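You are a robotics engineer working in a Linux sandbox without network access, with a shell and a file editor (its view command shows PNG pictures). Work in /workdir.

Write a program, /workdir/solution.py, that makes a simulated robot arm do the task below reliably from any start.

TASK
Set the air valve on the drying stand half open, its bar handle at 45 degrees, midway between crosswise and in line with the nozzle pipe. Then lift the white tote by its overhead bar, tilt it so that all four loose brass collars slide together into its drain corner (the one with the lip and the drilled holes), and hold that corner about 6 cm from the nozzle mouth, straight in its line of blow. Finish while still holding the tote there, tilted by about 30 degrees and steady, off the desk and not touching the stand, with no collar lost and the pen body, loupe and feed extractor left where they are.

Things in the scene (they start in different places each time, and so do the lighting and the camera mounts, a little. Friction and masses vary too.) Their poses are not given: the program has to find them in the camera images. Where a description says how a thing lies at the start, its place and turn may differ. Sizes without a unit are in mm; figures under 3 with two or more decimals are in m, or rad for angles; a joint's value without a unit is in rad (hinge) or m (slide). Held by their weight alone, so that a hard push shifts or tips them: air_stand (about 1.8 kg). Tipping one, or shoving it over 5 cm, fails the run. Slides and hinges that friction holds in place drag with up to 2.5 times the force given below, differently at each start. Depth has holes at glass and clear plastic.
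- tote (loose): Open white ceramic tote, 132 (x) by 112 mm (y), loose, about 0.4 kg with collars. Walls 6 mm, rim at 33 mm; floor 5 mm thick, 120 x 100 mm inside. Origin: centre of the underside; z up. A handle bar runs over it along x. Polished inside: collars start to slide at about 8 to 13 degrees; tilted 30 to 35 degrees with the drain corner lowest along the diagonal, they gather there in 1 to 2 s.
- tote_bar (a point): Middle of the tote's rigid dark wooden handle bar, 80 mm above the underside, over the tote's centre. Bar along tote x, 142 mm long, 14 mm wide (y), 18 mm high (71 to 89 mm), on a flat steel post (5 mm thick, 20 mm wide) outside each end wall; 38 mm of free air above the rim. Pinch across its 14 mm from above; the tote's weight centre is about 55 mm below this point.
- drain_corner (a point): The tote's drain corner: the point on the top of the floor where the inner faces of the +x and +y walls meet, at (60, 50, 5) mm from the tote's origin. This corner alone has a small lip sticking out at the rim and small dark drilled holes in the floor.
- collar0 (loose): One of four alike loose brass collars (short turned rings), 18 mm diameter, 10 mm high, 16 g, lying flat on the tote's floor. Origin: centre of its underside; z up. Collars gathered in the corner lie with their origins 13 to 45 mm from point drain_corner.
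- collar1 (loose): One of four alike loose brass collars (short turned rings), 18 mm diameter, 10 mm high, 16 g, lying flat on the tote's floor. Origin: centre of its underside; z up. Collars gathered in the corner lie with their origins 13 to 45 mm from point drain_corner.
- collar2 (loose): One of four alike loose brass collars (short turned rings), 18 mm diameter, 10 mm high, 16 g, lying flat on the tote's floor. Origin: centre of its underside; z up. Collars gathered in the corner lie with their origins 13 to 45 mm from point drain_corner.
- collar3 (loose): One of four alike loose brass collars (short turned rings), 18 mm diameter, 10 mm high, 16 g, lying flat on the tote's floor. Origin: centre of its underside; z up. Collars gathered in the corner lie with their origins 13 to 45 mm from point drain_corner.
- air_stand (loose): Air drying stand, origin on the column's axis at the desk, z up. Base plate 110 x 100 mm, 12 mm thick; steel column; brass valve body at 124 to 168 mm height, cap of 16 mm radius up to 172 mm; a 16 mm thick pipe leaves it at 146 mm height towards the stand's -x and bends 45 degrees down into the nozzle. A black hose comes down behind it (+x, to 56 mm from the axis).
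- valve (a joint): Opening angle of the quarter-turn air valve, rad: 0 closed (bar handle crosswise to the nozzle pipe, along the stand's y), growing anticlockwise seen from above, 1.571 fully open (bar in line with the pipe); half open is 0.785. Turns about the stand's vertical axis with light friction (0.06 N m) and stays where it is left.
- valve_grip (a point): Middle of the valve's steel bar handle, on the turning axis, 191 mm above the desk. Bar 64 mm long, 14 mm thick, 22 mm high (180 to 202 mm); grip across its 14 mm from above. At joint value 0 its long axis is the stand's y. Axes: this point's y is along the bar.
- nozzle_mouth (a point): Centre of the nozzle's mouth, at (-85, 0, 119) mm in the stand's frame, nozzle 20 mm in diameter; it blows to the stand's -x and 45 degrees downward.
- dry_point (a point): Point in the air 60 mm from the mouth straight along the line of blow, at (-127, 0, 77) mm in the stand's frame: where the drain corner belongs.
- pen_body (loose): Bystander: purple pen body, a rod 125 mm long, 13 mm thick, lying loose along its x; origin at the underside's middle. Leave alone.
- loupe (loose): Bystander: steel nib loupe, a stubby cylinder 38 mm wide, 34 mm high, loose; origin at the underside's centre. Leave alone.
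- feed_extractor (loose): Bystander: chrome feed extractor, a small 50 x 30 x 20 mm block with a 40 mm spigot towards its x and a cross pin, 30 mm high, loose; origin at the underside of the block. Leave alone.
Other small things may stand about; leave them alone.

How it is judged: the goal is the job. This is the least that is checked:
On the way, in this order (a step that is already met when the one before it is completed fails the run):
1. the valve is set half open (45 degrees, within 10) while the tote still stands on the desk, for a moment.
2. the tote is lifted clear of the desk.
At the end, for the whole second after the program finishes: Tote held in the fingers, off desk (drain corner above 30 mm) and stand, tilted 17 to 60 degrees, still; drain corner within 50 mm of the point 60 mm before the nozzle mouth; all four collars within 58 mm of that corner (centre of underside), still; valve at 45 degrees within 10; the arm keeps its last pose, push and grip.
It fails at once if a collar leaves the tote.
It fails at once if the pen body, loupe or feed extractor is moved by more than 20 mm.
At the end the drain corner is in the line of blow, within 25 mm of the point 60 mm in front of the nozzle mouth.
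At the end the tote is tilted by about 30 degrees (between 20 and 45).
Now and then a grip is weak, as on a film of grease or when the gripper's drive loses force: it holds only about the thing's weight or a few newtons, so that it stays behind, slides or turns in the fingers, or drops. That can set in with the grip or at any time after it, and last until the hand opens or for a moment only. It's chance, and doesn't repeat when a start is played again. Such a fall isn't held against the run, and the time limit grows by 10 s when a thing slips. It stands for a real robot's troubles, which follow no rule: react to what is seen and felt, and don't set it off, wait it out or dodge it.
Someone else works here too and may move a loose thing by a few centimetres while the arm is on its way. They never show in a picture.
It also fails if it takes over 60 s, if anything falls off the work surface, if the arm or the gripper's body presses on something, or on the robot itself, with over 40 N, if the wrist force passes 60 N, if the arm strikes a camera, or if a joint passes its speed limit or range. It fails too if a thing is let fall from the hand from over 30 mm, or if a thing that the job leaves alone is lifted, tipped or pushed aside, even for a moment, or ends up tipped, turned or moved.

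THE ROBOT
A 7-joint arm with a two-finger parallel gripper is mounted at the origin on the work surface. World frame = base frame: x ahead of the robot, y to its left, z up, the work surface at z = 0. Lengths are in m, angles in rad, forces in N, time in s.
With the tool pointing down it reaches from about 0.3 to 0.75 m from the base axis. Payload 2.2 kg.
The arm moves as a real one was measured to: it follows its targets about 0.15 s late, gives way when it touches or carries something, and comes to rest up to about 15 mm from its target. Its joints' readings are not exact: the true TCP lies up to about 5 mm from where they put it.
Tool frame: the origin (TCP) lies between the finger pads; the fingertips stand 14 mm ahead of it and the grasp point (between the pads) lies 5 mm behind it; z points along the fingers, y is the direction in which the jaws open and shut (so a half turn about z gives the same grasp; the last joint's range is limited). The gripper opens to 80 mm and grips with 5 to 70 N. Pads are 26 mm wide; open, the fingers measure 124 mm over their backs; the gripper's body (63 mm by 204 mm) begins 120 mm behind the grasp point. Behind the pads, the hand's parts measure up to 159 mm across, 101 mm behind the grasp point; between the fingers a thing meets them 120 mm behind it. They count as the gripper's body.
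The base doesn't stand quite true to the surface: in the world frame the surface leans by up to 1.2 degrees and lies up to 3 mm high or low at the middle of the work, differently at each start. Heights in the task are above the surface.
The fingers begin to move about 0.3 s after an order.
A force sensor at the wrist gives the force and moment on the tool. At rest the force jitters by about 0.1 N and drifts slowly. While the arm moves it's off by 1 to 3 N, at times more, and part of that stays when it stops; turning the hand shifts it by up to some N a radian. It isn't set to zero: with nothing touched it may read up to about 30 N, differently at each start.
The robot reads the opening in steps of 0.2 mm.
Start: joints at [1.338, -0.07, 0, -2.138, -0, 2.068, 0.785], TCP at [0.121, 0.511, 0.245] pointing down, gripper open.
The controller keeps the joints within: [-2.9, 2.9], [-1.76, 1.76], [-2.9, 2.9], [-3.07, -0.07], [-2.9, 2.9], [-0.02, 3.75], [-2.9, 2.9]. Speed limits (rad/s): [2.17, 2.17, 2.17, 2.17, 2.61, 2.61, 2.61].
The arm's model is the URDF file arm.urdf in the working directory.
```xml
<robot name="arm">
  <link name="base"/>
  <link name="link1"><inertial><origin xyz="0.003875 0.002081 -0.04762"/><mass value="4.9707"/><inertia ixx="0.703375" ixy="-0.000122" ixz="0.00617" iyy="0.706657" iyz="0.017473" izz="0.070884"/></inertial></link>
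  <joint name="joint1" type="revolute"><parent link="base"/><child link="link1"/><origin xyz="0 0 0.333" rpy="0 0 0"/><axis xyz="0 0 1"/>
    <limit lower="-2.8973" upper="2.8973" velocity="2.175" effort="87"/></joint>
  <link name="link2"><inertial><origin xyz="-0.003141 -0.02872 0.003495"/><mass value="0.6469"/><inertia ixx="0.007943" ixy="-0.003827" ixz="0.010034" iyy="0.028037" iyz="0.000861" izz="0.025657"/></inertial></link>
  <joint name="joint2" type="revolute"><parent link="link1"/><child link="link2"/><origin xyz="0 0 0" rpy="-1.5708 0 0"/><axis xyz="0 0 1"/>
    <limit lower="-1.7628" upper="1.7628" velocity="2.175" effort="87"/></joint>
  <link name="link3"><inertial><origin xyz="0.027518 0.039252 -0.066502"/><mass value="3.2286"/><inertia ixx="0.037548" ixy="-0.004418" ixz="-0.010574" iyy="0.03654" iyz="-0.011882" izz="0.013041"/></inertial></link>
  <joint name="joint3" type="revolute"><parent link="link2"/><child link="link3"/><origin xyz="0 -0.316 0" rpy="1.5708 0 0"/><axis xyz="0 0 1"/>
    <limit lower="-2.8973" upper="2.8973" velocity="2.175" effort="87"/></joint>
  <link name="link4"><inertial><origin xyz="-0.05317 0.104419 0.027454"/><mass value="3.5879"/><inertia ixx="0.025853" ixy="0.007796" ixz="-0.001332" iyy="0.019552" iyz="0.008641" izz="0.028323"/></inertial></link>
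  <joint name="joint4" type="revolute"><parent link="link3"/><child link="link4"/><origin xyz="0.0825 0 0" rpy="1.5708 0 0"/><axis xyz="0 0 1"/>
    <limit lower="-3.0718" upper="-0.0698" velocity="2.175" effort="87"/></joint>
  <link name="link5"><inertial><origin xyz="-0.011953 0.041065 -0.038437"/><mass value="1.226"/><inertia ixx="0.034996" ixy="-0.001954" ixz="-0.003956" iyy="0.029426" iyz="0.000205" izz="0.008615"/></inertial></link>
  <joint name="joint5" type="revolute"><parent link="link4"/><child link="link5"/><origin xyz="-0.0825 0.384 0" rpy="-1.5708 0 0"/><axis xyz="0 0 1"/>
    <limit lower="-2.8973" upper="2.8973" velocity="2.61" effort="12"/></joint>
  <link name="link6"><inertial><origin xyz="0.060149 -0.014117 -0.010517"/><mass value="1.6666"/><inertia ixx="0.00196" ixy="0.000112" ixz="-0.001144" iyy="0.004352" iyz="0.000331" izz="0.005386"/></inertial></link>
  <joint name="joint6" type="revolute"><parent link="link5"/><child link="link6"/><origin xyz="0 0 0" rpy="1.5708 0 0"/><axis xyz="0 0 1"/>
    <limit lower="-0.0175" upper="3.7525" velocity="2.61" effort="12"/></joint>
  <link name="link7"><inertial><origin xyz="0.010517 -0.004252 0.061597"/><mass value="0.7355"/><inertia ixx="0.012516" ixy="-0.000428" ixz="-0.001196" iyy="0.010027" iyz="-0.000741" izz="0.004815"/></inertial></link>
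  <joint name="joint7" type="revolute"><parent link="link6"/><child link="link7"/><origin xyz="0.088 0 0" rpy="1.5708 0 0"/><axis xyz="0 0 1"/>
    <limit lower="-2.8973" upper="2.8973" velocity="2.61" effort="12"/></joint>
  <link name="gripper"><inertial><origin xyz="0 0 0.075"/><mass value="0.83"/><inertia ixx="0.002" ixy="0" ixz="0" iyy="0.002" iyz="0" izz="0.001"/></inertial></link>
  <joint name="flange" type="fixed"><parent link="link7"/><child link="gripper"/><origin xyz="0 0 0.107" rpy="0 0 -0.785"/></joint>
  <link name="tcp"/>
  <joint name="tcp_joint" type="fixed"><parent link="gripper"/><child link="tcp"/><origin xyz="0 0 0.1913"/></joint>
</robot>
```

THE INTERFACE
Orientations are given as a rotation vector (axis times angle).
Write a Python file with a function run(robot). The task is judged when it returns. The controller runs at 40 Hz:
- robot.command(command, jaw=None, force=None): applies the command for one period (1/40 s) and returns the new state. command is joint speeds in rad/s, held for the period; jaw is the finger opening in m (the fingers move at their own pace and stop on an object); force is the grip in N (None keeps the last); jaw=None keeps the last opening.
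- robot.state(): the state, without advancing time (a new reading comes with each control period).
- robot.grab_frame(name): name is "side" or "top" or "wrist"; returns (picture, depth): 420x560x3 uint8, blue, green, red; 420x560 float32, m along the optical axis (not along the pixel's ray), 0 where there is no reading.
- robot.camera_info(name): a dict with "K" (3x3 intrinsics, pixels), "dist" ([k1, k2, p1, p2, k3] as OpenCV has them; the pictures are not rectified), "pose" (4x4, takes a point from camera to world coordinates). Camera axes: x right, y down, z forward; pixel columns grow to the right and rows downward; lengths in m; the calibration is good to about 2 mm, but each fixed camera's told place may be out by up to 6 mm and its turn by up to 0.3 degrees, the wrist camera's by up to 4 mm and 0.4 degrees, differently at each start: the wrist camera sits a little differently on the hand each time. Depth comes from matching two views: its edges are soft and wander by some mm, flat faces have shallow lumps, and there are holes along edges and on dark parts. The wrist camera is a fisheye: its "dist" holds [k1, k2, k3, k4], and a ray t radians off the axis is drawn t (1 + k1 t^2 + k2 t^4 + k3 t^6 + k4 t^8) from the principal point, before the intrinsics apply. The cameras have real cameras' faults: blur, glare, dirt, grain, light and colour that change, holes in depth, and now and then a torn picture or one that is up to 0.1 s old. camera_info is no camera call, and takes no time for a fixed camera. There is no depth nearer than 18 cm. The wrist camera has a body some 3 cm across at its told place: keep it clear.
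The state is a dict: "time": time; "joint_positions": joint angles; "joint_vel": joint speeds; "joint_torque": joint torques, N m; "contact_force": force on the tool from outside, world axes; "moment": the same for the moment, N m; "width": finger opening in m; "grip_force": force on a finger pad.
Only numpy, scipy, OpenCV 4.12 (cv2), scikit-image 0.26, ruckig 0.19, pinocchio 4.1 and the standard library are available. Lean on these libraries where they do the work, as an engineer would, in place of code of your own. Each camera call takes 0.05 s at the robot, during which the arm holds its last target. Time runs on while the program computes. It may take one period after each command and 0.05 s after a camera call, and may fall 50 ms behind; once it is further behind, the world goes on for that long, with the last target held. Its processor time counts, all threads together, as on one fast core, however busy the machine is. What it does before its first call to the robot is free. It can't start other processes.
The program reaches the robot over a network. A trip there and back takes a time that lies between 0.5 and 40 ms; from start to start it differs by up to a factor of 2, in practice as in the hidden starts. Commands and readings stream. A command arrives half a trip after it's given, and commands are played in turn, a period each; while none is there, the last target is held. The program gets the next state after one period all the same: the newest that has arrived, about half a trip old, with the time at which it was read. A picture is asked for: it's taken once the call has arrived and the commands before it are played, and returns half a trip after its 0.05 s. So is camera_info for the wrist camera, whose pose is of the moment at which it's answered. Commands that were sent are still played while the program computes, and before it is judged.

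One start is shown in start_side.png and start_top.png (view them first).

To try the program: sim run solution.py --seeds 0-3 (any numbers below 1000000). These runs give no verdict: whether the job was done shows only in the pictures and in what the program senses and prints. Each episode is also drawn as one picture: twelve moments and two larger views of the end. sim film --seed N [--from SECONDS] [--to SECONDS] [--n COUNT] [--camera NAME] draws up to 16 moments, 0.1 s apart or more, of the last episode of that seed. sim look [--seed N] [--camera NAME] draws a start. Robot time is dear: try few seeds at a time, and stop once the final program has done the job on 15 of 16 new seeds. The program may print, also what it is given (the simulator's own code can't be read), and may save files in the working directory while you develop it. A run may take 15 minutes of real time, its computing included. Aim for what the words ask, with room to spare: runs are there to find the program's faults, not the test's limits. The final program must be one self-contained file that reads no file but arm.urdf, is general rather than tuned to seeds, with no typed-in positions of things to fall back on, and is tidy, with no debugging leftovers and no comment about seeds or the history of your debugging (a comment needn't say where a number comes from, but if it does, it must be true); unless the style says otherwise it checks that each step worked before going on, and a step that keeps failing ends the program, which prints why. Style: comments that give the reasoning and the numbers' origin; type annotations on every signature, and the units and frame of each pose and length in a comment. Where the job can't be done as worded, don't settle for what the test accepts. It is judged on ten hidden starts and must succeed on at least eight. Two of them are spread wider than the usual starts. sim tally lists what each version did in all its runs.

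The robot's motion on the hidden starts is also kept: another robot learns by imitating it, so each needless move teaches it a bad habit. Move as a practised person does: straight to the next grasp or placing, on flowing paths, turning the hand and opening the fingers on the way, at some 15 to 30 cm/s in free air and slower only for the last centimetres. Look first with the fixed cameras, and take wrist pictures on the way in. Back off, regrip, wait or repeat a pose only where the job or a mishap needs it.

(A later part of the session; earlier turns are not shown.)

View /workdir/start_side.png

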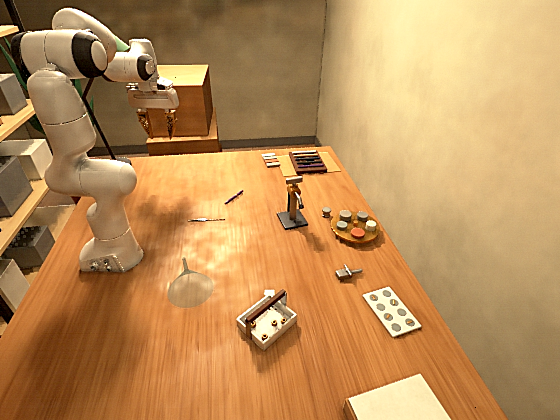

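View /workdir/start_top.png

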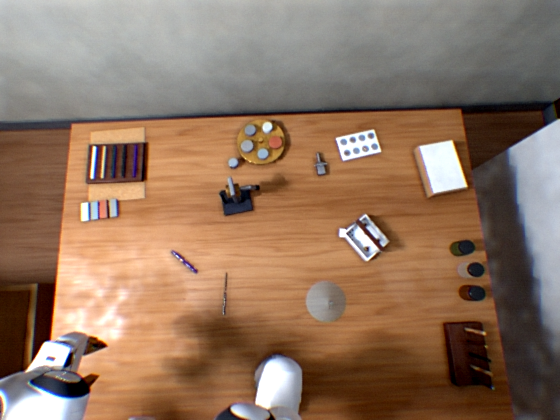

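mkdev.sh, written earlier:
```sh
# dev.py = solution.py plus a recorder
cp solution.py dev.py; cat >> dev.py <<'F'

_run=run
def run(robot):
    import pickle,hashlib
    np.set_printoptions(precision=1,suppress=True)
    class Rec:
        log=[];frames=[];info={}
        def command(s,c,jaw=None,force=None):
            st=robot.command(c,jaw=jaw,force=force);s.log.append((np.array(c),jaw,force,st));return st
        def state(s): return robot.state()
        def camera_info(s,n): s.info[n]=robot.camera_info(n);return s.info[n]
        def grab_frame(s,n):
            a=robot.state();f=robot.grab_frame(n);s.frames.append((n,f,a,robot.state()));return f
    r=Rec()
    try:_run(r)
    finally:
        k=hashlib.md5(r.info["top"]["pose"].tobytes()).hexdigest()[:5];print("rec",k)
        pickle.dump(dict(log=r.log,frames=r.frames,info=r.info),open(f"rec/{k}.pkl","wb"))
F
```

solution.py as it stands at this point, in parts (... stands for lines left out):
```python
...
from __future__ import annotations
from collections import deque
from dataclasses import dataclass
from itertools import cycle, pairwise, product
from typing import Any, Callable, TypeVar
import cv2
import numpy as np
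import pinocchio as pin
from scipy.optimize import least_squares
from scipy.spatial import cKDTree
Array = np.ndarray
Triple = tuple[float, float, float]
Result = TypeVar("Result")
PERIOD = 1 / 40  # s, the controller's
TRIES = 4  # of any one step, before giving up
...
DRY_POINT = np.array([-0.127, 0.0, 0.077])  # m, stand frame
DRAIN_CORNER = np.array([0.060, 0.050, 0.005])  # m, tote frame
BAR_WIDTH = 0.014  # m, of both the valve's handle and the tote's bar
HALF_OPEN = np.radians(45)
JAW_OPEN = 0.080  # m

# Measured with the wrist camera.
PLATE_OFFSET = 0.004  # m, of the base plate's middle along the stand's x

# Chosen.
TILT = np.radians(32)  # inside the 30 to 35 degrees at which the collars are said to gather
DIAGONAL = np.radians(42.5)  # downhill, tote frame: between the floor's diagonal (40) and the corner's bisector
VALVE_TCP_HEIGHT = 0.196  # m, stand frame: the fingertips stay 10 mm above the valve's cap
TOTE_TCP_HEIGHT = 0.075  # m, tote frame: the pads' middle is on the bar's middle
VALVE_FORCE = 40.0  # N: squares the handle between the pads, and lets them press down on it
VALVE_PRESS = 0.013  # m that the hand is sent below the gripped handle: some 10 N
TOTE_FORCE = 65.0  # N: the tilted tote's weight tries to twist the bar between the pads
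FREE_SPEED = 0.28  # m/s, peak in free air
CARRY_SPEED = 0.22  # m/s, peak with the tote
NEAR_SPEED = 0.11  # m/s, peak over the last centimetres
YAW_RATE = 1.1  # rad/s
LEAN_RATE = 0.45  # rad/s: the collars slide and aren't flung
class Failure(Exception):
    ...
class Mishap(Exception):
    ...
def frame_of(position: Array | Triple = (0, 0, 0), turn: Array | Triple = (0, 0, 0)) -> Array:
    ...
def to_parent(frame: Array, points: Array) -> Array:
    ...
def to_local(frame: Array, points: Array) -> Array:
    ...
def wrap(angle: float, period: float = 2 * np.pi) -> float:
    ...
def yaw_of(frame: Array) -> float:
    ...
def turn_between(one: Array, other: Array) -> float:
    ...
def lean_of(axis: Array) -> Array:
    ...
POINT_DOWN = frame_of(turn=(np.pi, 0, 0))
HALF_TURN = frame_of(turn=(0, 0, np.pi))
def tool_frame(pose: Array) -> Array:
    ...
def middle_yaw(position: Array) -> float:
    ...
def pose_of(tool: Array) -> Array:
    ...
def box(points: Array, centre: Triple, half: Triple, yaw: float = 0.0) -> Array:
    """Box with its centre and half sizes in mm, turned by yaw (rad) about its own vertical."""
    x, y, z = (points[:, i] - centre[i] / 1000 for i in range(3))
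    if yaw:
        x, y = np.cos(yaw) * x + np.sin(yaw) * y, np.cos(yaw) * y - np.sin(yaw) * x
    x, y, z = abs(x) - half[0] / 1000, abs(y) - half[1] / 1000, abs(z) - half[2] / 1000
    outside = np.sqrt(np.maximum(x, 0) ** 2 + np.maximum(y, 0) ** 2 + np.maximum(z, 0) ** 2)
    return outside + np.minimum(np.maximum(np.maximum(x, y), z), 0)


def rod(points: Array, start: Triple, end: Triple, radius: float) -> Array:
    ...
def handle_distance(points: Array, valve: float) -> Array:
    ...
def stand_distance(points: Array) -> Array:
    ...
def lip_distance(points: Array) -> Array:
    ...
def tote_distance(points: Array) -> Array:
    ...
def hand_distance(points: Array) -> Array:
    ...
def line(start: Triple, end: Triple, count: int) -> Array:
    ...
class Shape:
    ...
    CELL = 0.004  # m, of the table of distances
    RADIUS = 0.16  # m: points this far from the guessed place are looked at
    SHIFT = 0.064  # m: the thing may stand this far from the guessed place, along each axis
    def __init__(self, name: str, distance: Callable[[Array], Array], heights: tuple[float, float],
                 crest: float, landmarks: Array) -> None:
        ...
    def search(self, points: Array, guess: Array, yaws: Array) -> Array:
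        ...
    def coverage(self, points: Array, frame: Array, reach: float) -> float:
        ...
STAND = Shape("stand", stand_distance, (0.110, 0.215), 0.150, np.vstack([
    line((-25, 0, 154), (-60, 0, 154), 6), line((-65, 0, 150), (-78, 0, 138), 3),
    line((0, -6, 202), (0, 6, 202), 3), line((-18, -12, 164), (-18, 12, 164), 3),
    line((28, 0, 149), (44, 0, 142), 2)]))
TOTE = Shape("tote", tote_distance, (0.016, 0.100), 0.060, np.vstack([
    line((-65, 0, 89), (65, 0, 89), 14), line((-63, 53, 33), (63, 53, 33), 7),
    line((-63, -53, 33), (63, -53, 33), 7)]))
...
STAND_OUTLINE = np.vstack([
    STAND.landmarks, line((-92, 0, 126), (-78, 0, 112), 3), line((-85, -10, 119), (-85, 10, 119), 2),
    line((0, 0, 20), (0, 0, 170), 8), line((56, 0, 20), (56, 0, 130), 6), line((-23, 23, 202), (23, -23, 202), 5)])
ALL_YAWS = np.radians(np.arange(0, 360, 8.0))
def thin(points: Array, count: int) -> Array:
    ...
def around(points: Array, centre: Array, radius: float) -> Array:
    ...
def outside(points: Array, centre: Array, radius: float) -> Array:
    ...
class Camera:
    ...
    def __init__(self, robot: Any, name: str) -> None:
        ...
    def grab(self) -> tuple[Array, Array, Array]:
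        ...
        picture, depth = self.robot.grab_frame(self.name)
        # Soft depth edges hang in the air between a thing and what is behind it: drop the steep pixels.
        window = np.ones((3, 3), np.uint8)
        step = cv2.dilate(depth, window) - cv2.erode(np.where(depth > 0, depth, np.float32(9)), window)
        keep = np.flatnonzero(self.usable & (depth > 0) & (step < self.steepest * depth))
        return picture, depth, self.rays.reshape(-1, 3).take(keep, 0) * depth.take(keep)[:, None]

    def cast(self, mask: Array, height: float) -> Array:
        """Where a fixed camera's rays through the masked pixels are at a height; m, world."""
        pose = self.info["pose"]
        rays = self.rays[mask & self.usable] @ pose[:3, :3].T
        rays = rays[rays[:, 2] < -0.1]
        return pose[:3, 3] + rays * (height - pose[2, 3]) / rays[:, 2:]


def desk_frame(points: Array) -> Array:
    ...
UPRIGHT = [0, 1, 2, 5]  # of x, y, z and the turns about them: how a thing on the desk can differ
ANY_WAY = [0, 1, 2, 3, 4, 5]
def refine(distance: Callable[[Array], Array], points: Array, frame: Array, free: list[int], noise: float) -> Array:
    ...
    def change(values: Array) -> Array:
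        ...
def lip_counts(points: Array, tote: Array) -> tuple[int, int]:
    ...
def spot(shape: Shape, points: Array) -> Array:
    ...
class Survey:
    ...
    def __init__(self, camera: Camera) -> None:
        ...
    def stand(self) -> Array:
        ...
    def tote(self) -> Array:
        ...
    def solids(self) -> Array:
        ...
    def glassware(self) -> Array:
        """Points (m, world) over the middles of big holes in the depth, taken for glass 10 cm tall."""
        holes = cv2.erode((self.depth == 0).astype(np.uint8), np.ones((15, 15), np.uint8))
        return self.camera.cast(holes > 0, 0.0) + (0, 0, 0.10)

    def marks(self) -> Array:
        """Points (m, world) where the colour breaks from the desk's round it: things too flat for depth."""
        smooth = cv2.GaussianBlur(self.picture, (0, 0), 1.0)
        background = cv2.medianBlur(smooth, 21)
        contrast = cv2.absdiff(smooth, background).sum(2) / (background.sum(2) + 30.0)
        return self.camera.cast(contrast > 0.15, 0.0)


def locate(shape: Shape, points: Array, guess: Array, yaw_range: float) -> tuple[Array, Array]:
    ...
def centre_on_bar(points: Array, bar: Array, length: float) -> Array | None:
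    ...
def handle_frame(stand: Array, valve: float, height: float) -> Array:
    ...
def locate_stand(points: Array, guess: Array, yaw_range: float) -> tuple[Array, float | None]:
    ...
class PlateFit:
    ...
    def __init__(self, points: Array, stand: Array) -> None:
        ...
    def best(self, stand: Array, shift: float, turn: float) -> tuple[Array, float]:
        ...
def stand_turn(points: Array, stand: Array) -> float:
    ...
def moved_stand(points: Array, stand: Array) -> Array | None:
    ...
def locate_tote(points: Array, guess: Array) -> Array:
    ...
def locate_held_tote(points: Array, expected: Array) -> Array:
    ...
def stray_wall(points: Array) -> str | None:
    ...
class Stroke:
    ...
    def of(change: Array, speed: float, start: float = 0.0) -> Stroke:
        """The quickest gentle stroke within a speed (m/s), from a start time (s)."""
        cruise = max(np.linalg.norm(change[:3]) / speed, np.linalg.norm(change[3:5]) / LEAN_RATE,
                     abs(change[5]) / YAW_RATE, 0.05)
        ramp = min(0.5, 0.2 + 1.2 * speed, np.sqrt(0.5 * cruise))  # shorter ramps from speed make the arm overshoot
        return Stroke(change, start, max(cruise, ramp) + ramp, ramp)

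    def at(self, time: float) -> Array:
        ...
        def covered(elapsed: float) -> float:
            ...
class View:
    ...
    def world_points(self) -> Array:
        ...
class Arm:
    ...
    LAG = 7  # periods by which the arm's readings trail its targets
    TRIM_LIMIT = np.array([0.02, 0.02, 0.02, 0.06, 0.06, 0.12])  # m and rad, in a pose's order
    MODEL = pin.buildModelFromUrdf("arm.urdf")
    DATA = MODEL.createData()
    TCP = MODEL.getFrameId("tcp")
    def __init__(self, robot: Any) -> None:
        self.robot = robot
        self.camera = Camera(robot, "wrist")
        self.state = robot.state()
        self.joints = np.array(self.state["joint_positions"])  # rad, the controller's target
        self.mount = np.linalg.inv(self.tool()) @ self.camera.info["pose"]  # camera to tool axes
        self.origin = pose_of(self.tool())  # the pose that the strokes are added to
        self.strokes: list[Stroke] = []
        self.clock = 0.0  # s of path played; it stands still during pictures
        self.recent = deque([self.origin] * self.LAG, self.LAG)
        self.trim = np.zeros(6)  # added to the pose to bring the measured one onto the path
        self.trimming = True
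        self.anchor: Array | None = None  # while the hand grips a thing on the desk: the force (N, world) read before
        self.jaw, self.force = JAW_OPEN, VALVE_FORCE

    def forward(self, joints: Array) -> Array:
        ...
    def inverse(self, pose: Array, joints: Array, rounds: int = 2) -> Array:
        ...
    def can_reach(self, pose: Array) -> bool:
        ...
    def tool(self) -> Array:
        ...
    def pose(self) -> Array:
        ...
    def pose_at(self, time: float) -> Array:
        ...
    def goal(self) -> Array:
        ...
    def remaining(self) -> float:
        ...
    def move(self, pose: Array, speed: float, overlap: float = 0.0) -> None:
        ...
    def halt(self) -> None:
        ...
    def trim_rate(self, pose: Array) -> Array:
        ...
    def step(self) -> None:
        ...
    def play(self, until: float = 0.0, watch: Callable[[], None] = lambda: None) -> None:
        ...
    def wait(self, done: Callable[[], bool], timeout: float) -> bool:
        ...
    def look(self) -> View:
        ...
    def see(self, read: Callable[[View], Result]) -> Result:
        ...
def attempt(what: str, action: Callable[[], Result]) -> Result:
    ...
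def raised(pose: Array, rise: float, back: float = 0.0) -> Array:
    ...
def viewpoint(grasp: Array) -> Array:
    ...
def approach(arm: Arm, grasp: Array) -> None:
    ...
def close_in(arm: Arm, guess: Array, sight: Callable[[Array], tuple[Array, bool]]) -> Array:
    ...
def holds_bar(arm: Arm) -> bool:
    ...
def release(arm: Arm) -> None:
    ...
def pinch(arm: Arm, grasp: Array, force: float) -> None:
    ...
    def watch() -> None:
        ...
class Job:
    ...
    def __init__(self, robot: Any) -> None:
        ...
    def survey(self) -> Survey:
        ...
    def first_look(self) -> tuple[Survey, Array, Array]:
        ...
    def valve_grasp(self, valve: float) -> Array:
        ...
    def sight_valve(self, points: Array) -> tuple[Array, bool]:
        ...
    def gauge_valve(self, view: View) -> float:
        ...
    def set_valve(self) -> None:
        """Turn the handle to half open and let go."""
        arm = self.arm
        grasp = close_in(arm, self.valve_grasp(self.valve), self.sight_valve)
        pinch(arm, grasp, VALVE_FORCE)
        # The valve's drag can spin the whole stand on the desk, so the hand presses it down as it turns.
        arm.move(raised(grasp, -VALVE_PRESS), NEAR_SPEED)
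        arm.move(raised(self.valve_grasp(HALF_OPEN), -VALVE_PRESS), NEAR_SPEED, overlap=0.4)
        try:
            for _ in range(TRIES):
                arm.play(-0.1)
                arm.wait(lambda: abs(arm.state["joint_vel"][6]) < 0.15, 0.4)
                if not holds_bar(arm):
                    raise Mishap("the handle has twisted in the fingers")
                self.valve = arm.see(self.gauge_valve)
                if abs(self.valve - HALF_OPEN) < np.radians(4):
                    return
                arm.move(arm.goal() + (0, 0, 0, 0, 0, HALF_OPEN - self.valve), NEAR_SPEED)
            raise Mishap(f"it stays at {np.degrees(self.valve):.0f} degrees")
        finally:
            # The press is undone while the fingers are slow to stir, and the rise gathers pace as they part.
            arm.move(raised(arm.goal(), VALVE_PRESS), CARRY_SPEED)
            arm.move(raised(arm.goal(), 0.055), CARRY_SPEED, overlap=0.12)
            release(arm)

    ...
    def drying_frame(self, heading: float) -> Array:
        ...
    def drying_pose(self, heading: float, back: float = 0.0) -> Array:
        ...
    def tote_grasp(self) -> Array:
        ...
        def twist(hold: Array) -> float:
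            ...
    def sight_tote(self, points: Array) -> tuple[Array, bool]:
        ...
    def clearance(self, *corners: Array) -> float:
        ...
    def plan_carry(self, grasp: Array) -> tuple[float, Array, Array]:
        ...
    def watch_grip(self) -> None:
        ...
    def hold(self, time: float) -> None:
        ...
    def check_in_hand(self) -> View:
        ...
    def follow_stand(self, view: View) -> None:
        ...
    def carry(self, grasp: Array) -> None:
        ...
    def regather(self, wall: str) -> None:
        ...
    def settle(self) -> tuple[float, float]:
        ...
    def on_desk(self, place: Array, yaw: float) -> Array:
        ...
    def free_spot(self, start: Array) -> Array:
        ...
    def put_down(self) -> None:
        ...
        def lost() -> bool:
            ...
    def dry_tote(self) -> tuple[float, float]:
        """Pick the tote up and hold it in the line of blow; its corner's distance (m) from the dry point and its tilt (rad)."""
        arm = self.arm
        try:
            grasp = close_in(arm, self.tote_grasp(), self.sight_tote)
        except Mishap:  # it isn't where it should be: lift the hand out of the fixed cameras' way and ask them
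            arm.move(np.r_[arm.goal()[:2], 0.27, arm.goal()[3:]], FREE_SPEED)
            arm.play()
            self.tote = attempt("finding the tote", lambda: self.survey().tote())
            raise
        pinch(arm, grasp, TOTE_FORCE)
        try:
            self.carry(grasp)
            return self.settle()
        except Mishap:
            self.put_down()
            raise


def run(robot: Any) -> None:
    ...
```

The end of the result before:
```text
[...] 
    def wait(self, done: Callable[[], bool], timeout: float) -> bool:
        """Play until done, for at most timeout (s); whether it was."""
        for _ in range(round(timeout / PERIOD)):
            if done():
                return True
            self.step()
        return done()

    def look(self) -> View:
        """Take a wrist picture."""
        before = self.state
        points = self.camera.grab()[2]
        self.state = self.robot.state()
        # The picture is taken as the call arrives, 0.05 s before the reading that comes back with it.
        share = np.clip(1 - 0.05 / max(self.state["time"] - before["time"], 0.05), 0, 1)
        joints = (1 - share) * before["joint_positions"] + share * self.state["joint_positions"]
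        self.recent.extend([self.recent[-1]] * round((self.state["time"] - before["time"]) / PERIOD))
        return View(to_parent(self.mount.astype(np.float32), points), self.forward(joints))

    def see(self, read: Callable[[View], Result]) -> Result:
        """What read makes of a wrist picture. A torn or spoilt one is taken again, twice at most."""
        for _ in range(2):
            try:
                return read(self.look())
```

```bash
cd /workdir; python - <<'E'
exec(open("ed.py").read())
rep('''    outside = np.sqrt(np.maximum(x, 0) ** 2 + np.maximum(y, 0) ** 2 + np.maximum(z, 0) ** 2)
    return outside +''','''    gap = np.sqrt(np.maximum(x, 0) ** 2 + np.maximum(y, 0) ** 2 + np.maximum(z, 0) ** 2)
    return gap +''')
rep("# shorter ramps from speed make the arm overshoot","# longer from a higher speed, against overshoot")
rep('''        pinch(arm, grasp, VALVE_FORCE)
''','''        if abs(self.valve - HALF_OPEN) < VALVE_TOLERANCE:  # an earlier try did it, but couldn't confirm it
            return
        pinch(arm, grasp, VALVE_FORCE)
''')
rep("if abs(self.valve - HALF_OPEN) < np.radians(4):","if abs(self.valve - HALF_OPEN) < VALVE_TOLERANCE:")
rep("VALVE_TCP_HEIGHT = ","VALVE_TOLERANCE = np.radians(4)  # of the 10 degrees allowed; the rest is for the camera's error\nVALVE_TCP_HEIGHT = ")
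rep('''line of blow; its corner's distance (m) from the dry point and its tilt (rad)."""''','''line of blow. Returns what settle does."""''')
rep('''    def cast(self, mask: Array, height: float) -> Array:
        """Where a fixed camera's rays through the masked pixels are at a height; m, world."""''','''    def cast(self, mask: Array) -> Array:
        """Where a fixed camera's rays through the masked pixels meet the desk's level; m, world."""''')
rep("pose[:3, 3] + rays * (height - pose[2, 3]) / rays[:, 2:]","pose[:3, 3] - rays * pose[2, 3] / rays[:, 2:]")
rep("cast(holes > 0, 0.0)","cast(holes > 0)");rep("cast(contrast > 0.15, 0.0)","cast(contrast > 0.15)")
rep("        self.trimming = True\n        self.anchor","        self.trimming = True  # off when the hand has to be quite still\n        self.anchor")
save()
E
sed -n '/^def attempt/,$p' solution.py; sh mkdev.sh; python - <<'E'
s=open("dev.py").read()
s=s.replace("_run=run\n",'''_lt=locate_tote;_n=[0];_st=stand_turn
def locate_tote(p,g):
    _n[0]+=1
    if _n[0]<=3: raise Mishap("injected")
    return _lt(p,g)
def stand_turn(p,g): raise Mishap("injected")
_run=run
''');open("fault.py","w").write(s)
E
sim run fault.py --seeds 30 | grep -v drawn
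```

```text
def attempt(what: str, action: Callable[[], Result]) -> Result:
    """The action's result, after trying it again on each mishap; a Failure if it keeps going wrong."""
    for _ in range(TRIES):
        try:
            return action()
        except Mishap as mishap:
            print(f"{what}: {mishap}")
    raise Failure(f"{what} went wrong {TRIES} times")


def raised(pose: Array, rise: float, back: float = 0.0) -> Array:
    """The pose moved up by rise (m) and by back (m) away from the camera's side of the hand."""
    return pose + (-back * np.cos(pose[5]), -back * np.sin(pose[5]), rise, 0, 0, 0)


def viewpoint(grasp: Array) -> Array:
    """The pose for the last look before a grasp pose: the fingertips are about 2 cm over the bar, and
    far enough back along it that their shadow in the depth picture misses most of it."""
    return raised(grasp, 0.046, 0.022)


def approach(arm: Arm, grasp: Array) -> None:
    """Go to the viewpoint of a grasp pose with the hand open, coming in from above."""
    arm.jaw = JAW_OPEN
    here, view = arm.goal(), viewpoint(grasp)
    if np.linalg.norm((view - here)[:2]) < 0.09:
        if here[2] < view[2] - 0.01:  # the fingers may be beside the bar: out of there first
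            arm.move(raised(here, view[2] - here[2]), CARRY_SPEED)
        arm.move(view, NEAR_SPEED, overlap=0.2)
        arm.play()
        arm.wait(lambda: arm.state["width"] > 0.9 * JAW_OPEN, 1.5)
        return
    # Sideways motion ends 0.3 s before the descent does, so that a late picture can't mislead across the bar.
    arm.move(raised(view, max(here[2] - view[2], 0.025)), FREE_SPEED, overlap=0.35)
    descent = Stroke.of(view - arm.goal(), CARRY_SPEED)
    arm.move(view, CARRY_SPEED, overlap=min(descent.duration - 0.3, arm.remaining() / 2))
    arm.play(0.17)  # the picture is taken before the hand has stopped, so that it need not


def close_in(arm: Arm, guess: Array, sight: Callable[[Array], tuple[Array, bool]]) -> Array:
    """Approach a guessed grasp pose and return the one seen from there.

    From wrist points (m, world), sight gives the grasp pose and whether the view was a full one.
    """
    for _ in range(TRIES):
        approach(arm, guess)
        grasp, full = arm.see(lambda view: sight(view.world_points()))
        if grasp[2] < guess[2] - 0.006:  # on the way down, a stale picture makes things seem too low
            grasp, full = arm.see(lambda view: sight(view.world_points()))
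        if full:
            return grasp
        guess = grasp  # it has been moved partly out of sight: look again from right above it
    raise Mishap("no steady view of the bar")


def holds_bar(arm: Arm) -> bool:
    """Whether the fingers are as far apart as a bar flat between them; a firm grip sinks in by 3 mm."""
    return BAR_WIDTH - 0.005 < arm.state["width"] < BAR_WIDTH + 0.0015


def release(arm: Arm) -> None:
    """Open the fingers and wait until they are off the bar."""
    arm.jaw = JAW_OPEN
    if not arm.wait(lambda: arm.state["width"] > BAR_WIDTH + 0.002, 1.5):
        raise Failure("the fingers don't open")
    arm.anchor = None


def pinch(arm: Arm, grasp: Array, force: float) -> None:
    """From the viewpoint, go down to a grasp pose and close the fingers on the bar with a force (N)."""
    free = np.array(arm.state["contact_force"])

    def watch() -> None:
        """Stop if the fingers land on something. Motion alone shifts the reading by 3 N and more."""
        if np.linalg.norm(arm.state["contact_force"] - free) > 9.0:
            raise Mishap("the fingers met something on the way down")

    try:
        change = viewpoint(grasp) - arm.goal()
        if np.linalg.norm(change[:2]) > 0.018 or abs(change[5]) > 0.35:  # the thing was moved: get over it first
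            arm.move(viewpoint(grasp), NEAR_SPEED, overlap=0.2)
        arm.move(grasp, NEAR_SPEED, overlap=0.45)
        arm.play(0.5, watch)
        arm.jaw, arm.force = 0.0, force  # they take about 1 s to get to the bar; the hand is there first
        arm.play(0.0, watch)
        arm.wait(lambda: arm.state["width"] < BAR_WIDTH + 0.014, 1.5)
        arm.anchor = np.array(arm.state["contact_force"])
        if not arm.wait(lambda: holds_bar(arm) and arm.state["grip_force"] > 0.7 * force, 0.8):
            raise Mishap(f"no firm grip ({arm.state['width'] * 1000:.0f} mm, {arm.state['grip_force']:.0f} N)")
    except Mishap:
        arm.halt()
        release(arm)
        raise


# ------------------------------------------------------------------------------------------ the job

class Job:
    """The steps of the task, and what is known of the scene between them."""

    def __init__(self, robot: Any) -> None:
        self.robot = robot
        self.cameras = cycle(("top", "side"))  # the side camera is the poorer one, and only stands in
        self.scene, self.stand, self.tote = attempt("finding the things", self.first_look)  # frames, as last seen
        self.arm = Arm(robot)
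        # rad that the stand's yaw may be out: from the side, the nozzle and the hose look alike.
        self.yaw_doubt = np.radians(50) if self.scene.camera.name == "top" else np.pi
        self.valve = np.radians(10)  # rad; until the wrist camera has seen it: closed or a little open
        self.gripped = np.eye(4)  # the tote's frame in tool axes as it was meant to be gripped
        self.held = np.eye(4)  # and as it was last seen in the hand
        self.heading = 0.0  # rad, from the stand's x to the tilted tote's way downhill
        # m, world: what the carried tote has to clear. Glare makes holes in depth too, so those at the
        # nozzle, where the tote must go anyway, aren't taken for glass.
        solids = outside(outside(self.scene.solids(), self.tote[:3, 3], 0.11), self.stand[:3, 3], 0.11)
        glass = outside(self.scene.glassware(), to_parent(self.stand, DRY_POINT), 0.22)
        self.clutter = np.vstack([thin(solids, 1500), thin(glass[np.hypot(*glass[:, :2].T) < 0.9], 300)])

    def survey(self) -> Survey:
        """A look from the fixed camera whose turn it is."""
        return Survey(Camera(self.robot, next(self.cameras)))

    def first_look(self) -> tuple[Survey, Array, Array]:
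        """A survey, with the stand's and the tote's frames in it."""
        scene = self.survey()
        return scene, scene.stand(), scene.tote()

    # The valve.

    def valve_grasp(self, valve: float) -> Array:
        """The pose that holds the handle at an angle (rad), with the camera on the side away from the base."""
        halfway = handle_frame(self.stand, HALF_OPEN / 2, VALVE_TCP_HEIGHT)
        # The half of the circle that keeps the last joint well inside its range all through the turn.
        flip = np.eye(4) if -2.1 < wrap(yaw_of(halfway) - middle_yaw(halfway[:3, 3])) < np.pi - 2.1 else HALF_TURN
        return pose_of(handle_frame(self.stand, valve, VALVE_TCP_HEIGHT) @ flip @ POINT_DOWN)

    def sight_valve(self, points: Array) -> tuple[Array, bool]:
        """Update the stand and valve from wrist points (m, world); the grasp pose, and whether the handle showed."""
        stand, valve = locate_stand(points, self.stand, self.yaw_doubt)
        self.tote[2, 3] += stand[2, 3] - self.stand[2, 3]  # the fixed camera's error in height is much the same there
        self.stand = stand
        self.yaw_doubt = np.radians(34)
        self.valve = self.valve if valve is None else valve
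        return self.valve_grasp(self.valve), valve is not None

    def gauge_valve(self, view: View) -> float:
        """The gripped handle's angle (rad): the hand's yaw against the stand's, which may have turned with it."""
        turn = stand_turn(view.world_points(), self.stand)
        self.stand = self.stand @ frame_of(turn=(0, 0, turn))
        return wrap(yaw_of(view.tool) - yaw_of(self.stand) + np.pi / 2, np.pi)

    def set_valve(self) -> None:
        """Turn the handle to half open and let go."""
        arm = self.arm
        grasp = close_in(arm, self.valve_grasp(self.valve), self.sight_valve)
        if abs(self.valve - HALF_OPEN) < VALVE_TOLERANCE:  # an earlier try did it, but couldn't confirm it
            return
        pinch(arm, grasp, VALVE_FORCE)
        # The valve's drag can spin the whole stand on the desk, so the hand presses it down as it turns.
        arm.move(raised(grasp, -VALVE_PRESS), NEAR_SPEED)
        arm.move(raised(self.valve_grasp(HALF_OPEN), -VALVE_PRESS), NEAR_SPEED, overlap=0.4)
        try:
            for _ in range(TRIES):
                arm.play(-0.1)
                arm.wait(lambda: abs(arm.state["joint_vel"][6]) < 0.15, 0.4)
                if not holds_bar(arm):
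                    raise Mishap("the handle has twisted in the fingers")
                self.valve = arm.see(self.gauge_valve)
                if abs(self.valve - HALF_OPEN) < VALVE_TOLERANCE:
                    return
                arm.move(arm.goal() + (0, 0, 0, 0, 0, HALF_OPEN - self.valve), NEAR_SPEED)
            raise Mishap(f"it stays at {np.degrees(self.valve):.0f} degrees")
        finally:
            # The press is undone while the fingers are slow to stir, and the rise gathers pace as they part.
            arm.move(raised(arm.goal(), VALVE_PRESS), CARRY_SPEED)
            arm.move(raised(arm.goal(), 0.055), CARRY_SPEED, overlap=0.12)
            release(arm)

    # The tote.

    def drying_frame(self, heading: float) -> Array:
        """The tote's frame with its drain corner at the dry point and lowest along the diagonal, which
        points at the stand but for a heading (rad). Tilted that way, collars come in along both walls."""
        return (frame_of(to_parent(self.stand, DRY_POINT), (0, 0, yaw_of(self.stand) + heading))
                @ frame_of(turn=(0, TILT, 0)) @ frame_of(turn=(0, 0, -DIAGONAL)) @ frame_of(-DRAIN_CORNER))

    def drying_pose(self, heading: float, back: float = 0.0) -> Array:
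        """The hand's pose that puts the held tote there, or short of it by back (m) along the stand's x."""
        pose = pose_of(self.drying_frame(heading) @ np.linalg.inv(self.held))
        pose[:2] -= back * self.stand[:2, 0]
        return pose

    def tote_grasp(self) -> Array:
        """The pose that holds the tote's bar. The camera goes over the drain corner's end if the last joint allows."""
        grip = frame_of((0, 0, TOTE_TCP_HEIGHT)) @ POINT_DOWN

        def twist(hold: Array) -> float:
            """The last joint's greatest turn (rad) from mid-range, here and at the nozzle."""
            poses = [pose_of(tote @ hold) for tote in (self.tote, self.drying_frame(0.0))]
            return max(abs(pose[5] - middle_yaw(pose)) for pose in poses)

        if twist(grip) > max(2.5, twist(HALF_TURN @ grip)):
            grip = HALF_TURN @ grip
        self.held = self.gripped = np.linalg.inv(grip)
        return pose_of(self.tote @ grip)

    def sight_tote(self, points: Array) -> tuple[Array, bool]:
        """Update the tote from wrist points (m, world); the grasp pose, for which any fit will do."""
        self.tote = locate_tote(points, self.tote)
        return self.tote_grasp(), True

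    def clearance(self, *corners: Array) -> float:
        """Least distance (m) from the hand and the held tote to anything else, along straight legs between poses."""
        obstacles = np.vstack([to_parent(self.stand, STAND_OUTLINE), self.clutter])
        poses = [pose for start, end in pairwise(corners)
                 for pose in np.linspace(start, end, 3 + int(np.linalg.norm((end - start)[:3]) / 0.025))]
        local = np.vstack([to_local(tool_frame(pose), around(obstacles, pose, 0.2)) for pose in poses])
        return float(np.minimum(hand_distance(local), tote_distance(to_local(self.held, local))).min(initial=1.0))

    def plan_carry(self, grasp: Array) -> tuple[float, Array, Array]:
        """From the grasp pose: the heading (rad), the pose to lift to and the pose short of the nozzle to carry to.

        The lowest and straightest clear way is taken, since a tote that slips should not fall far.
        """
        ways = []
        for heading in np.radians([0, -25, 25, -50, 50]):
            end = self.drying_pose(heading)
            if not self.arm.can_reach(end):
                continue
            for rise, back in product((0.070, 0.115, 0.160, 0.040), (0.04, 0.09)):  # m
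                top, short = raised(grasp, rise), self.drying_pose(heading, back)
                ways.append((self.clearance(raised(grasp, 0.04), top, short, end), (heading, top, short)))
                if ways[-1][0] > 0.015:
                    return ways[-1][1]
        room, way = max(ways, key=lambda way: way[0], default=(0.0, None))
        if room <= 0:
            raise Failure("there is no clear way to the nozzle within the arm's reach")
        return way

    def watch_grip(self) -> None:
        """Raise a Mishap as soon as the fingers tell of a failing grip."""
        if not holds_bar(self.arm):
            raise Mishap("the bar is slipping from between the pads")
        if self.arm.state["grip_force"] < 0.3 * TOTE_FORCE:
            raise Mishap("the grip has gone weak")

    def hold(self, time: float) -> None:
        """Finish the path and hold still for a time (s), watching the grip."""
        self.arm.play(-time, self.watch_grip)

    def check_in_hand(self) -> View:
        """Update how the tote sits in the hand, and return the view that told; a Mishap if it has slipped far."""
        view, self.held = self.arm.see(lambda view: (view, locate_held_tote(view.points, self.gripped)))
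        sag = to_parent(self.held, np.array([0, 0, TOTE_TCP_HEIGHT]))[2]
        if turn_between(self.held, self.gripped) > np.radians(8) or sag > 0.011:  # by then the bar is at the tips
            raise Mishap("the tote has turned or slid in the fingers")
        return view

    def follow_stand(self, view: View) -> None:
        """Update the stand if a view taken at rest shows that somebody has moved it."""
        moved = moved_stand(view.world_points(), self.stand)
        if moved is not None:
            print("the stand has been moved")
            self.stand = moved

    def carry(self, grasp: Array) -> None:
        """From the grasp pose, lift the tote, tilt it on the way and bring its corner to the dry point."""
        arm = self.arm
        self.heading, top, short = self.plan_carry(grasp)
        arm.anchor = None
        arm.move(top, CARRY_SPEED)
        arm.move(short, CARRY_SPEED, overlap=0.4)
        arm.play(0.3, self.watch_grip)
        if moved_stand(self.check_in_hand().world_points(), self.stand) is not None:
            self.hold(0.4)  # a stale picture taken on the move looks just the same, so ask again at rest
            self.follow_stand(arm.look())
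        arm.move(self.drying_pose(self.heading), NEAR_SPEED, overlap=0.35)

    def regather(self, wall: str) -> None:
        """Break up a file of collars along a wall: away from the nozzle, tip it into the next corner and back."""
        arm = self.arm
        downhill = np.radians(-60 if wall == "y" else 150)  # in the tote's frame
        # Turning the hand by as much as the downhill side changes keeps its lean, and so its reach, as it is.
        for (back, rise), share in product(((0.09, 0.03), (0.14, 0.07)), (0.0, 0.5, 1.0)):  # m, and of that turn
            clear = raised(self.drying_pose(self.heading, back), rise)
            tipped = clear.copy()
            tipped[3:5] = TILT * np.array([-np.sin(downhill), np.cos(downhill)]) * np.sign(self.gripped[0, 0])
            tipped[5] += share * (DIAGONAL - downhill)
            if arm.can_reach(tipped) and self.clearance(arm.goal(), clear, tipped) > 0.01:
                for pose in (clear, tipped, clear, self.drying_pose(self.heading)):
                    arm.move(pose, CARRY_SPEED, overlap=0.25)
                return
        raise Failure("the collars lie in a file, and there is no room to tip them out of it")

    def settle(self) -> tuple[float, float]:
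        """Check, and mend, the tote's place and the collars' until two looks in a row agree that all is well.

        Returns the drain corner's distance (m) from the dry point and the tote's tilt (rad).
        """
        arm = self.arm
        earlier: Array | None = None  # how the tote sat in the hand at the last look, if it was in place then
        earlier_wall, regathered = None, 0
        for _ in range(4 * TRIES):
            arm.trimming = earlier is None  # once in place, come to a dead stop
            self.hold(0.35)
            view = self.check_in_hand()
            self.follow_stand(view)
            tote = view.tool @ self.held
            miss = float(np.linalg.norm(to_parent(tote, DRAIN_CORNER) - to_parent(self.stand, DRY_POINT)))
            tilt = float(np.arccos(tote[2, 2]))
            wall = stray_wall(to_local(self.held, view.points))
            if miss > 0.009 or abs(tilt - TILT) > np.radians(3):
                arm.move(self.drying_pose(self.heading), NEAR_SPEED)
                earlier = None
            elif earlier is None or wall != earlier_wall:  # one look can't tell a file from collars still sliding
                earlier, earlier_wall = self.held, wall
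            elif wall is not None:
                if regathered == TRIES:
                    raise Failure("the collars keep lining up in a file")
                print("the collars lie in a file")
                self.regather(wall)
                earlier, regathered = None, regathered + 1
            elif turn_between(self.held, earlier) < np.radians(2) and abs(self.held[2, 3] - earlier[2, 3]) < 0.0015:
                return miss, tilt
            else:  # it may be creeping in the fingers
                earlier = self.held
        raise Failure("the tote doesn't settle at the nozzle")

    def on_desk(self, place: Array, yaw: float) -> Array:
        """Frame on the desk's plane, as high as the tote last stood, at a place (x, y; m, world) and yaw (rad)."""
        normal = self.scene.desk[:3, 2]
        height = self.tote[2, 3] - normal[:2] @ (place - self.tote[:2, 3]) / normal[2]
        return frame_of((*place, height), lean_of(normal)) @ frame_of(turn=(0, 0, yaw))

    def free_spot(self, start: Array) -> Array:
        """The first bare place (x, y) on the desk from start (x, y) back to where the tote stood; m, world."""
        home = self.tote[:2, 3]
        marks = outside(self.scene.marks(), home, 0.11)
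        taken = np.vstack([marks, self.clutter, to_parent(self.stand, STAND_OUTLINE)])
        return next((place for place in np.linspace(start, home, 12) if len(around(taken, place, 0.11)) < 3), home)

    def put_down(self) -> None:
        """After a slip: set the tote on the desk if it is still in the fingers, open them, and note where it is."""
        arm = self.arm

        def lost() -> bool:
            """Whether the fingers have closed on nothing."""
            return arm.state["width"] < BAR_WIDTH - 0.006

        arm.halt()
        arm.trimming = True
        tote = arm.tool() @ self.held
        if not arm.wait(lost, 0.1):
            at_nozzle = np.linalg.norm((tote - self.stand)[:2, 3]) < 0.25
            place = self.free_spot(tote[:2, 3] - 0.04 * at_nozzle * self.stand[:2, 0])
            # An upright hand lets a loose tote hang level, and the desk levels one that is stuck askew.
            here = arm.goal()
            down = np.r_[self.on_desk(place, 0.0)[:3, 3] + (0, 0, TOTE_TCP_HEIGHT), 0, 0, here[5]]
            arm.move(raised(down, np.clip(here[2] - down[2], 0, 0.07)), CARRY_SPEED)
            arm.move(raised(down, -0.003), NEAR_SPEED, overlap=0.3)
            hanging = arm.state["contact_force"][2]
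            while arm.remaining() > 0 and not lost() and arm.state["contact_force"][2] < hanging + 15:
                arm.step()
                tote = arm.tool() @ self.held
            arm.halt()
        self.tote = self.on_desk(tote[:2, 3], yaw_of(tote))
        release(arm)

    def dry_tote(self) -> tuple[float, float]:
        """Pick the tote up and hold it in the line of blow. Returns what settle does."""
        arm = self.arm
        try:
            grasp = close_in(arm, self.tote_grasp(), self.sight_tote)
        except Mishap:  # it isn't where it should be: lift the hand out of the fixed cameras' way and ask them
            arm.move(np.r_[arm.goal()[:2], 0.27, arm.goal()[3:]], FREE_SPEED)
            arm.play()
            self.tote = attempt("finding the tote", lambda: self.survey().tote())
            raise
        pinch(arm, grasp, TOTE_FORCE)
        try:
            self.carry(grasp)
            return self.settle()
        except Mishap:
            self.put_down()
            raise


def run(robot: Any) -> None:
    """Do the job, or print why it can't be done."""
    try:
        job = Job(robot)
        attempt("setting the valve", job.set_valve)
        miss, tilt = attempt("presenting the tote", job.dry_tote)
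    except Failure as failure:
        print(f"Stopped: {failure}.")
    else:
        print(f"Done, as far as the cameras tell: valve at {np.degrees(job.valve):.0f} degrees, tote tilted by "
              f"{np.degrees(tilt):.0f} degrees, drain corner {miss * 1000:.0f} mm from the dry point.")
seed 30: ran (18.72 s, 0.18 s of it while the program computed)
  peaks (forces smoothed over 0.04 s; joint_speed as a share of its limit): {'wrist_N': 11.27, 'joint_speed': 0.42}
  printed:
    setting the valve: injected
    presenting the tote: injected
    Done, as far as the cameras tell: valve at 46 degrees, tote tilted by 32 degrees, drain corner 4 mm from the dry point.
    rec 60b62
1 run
```

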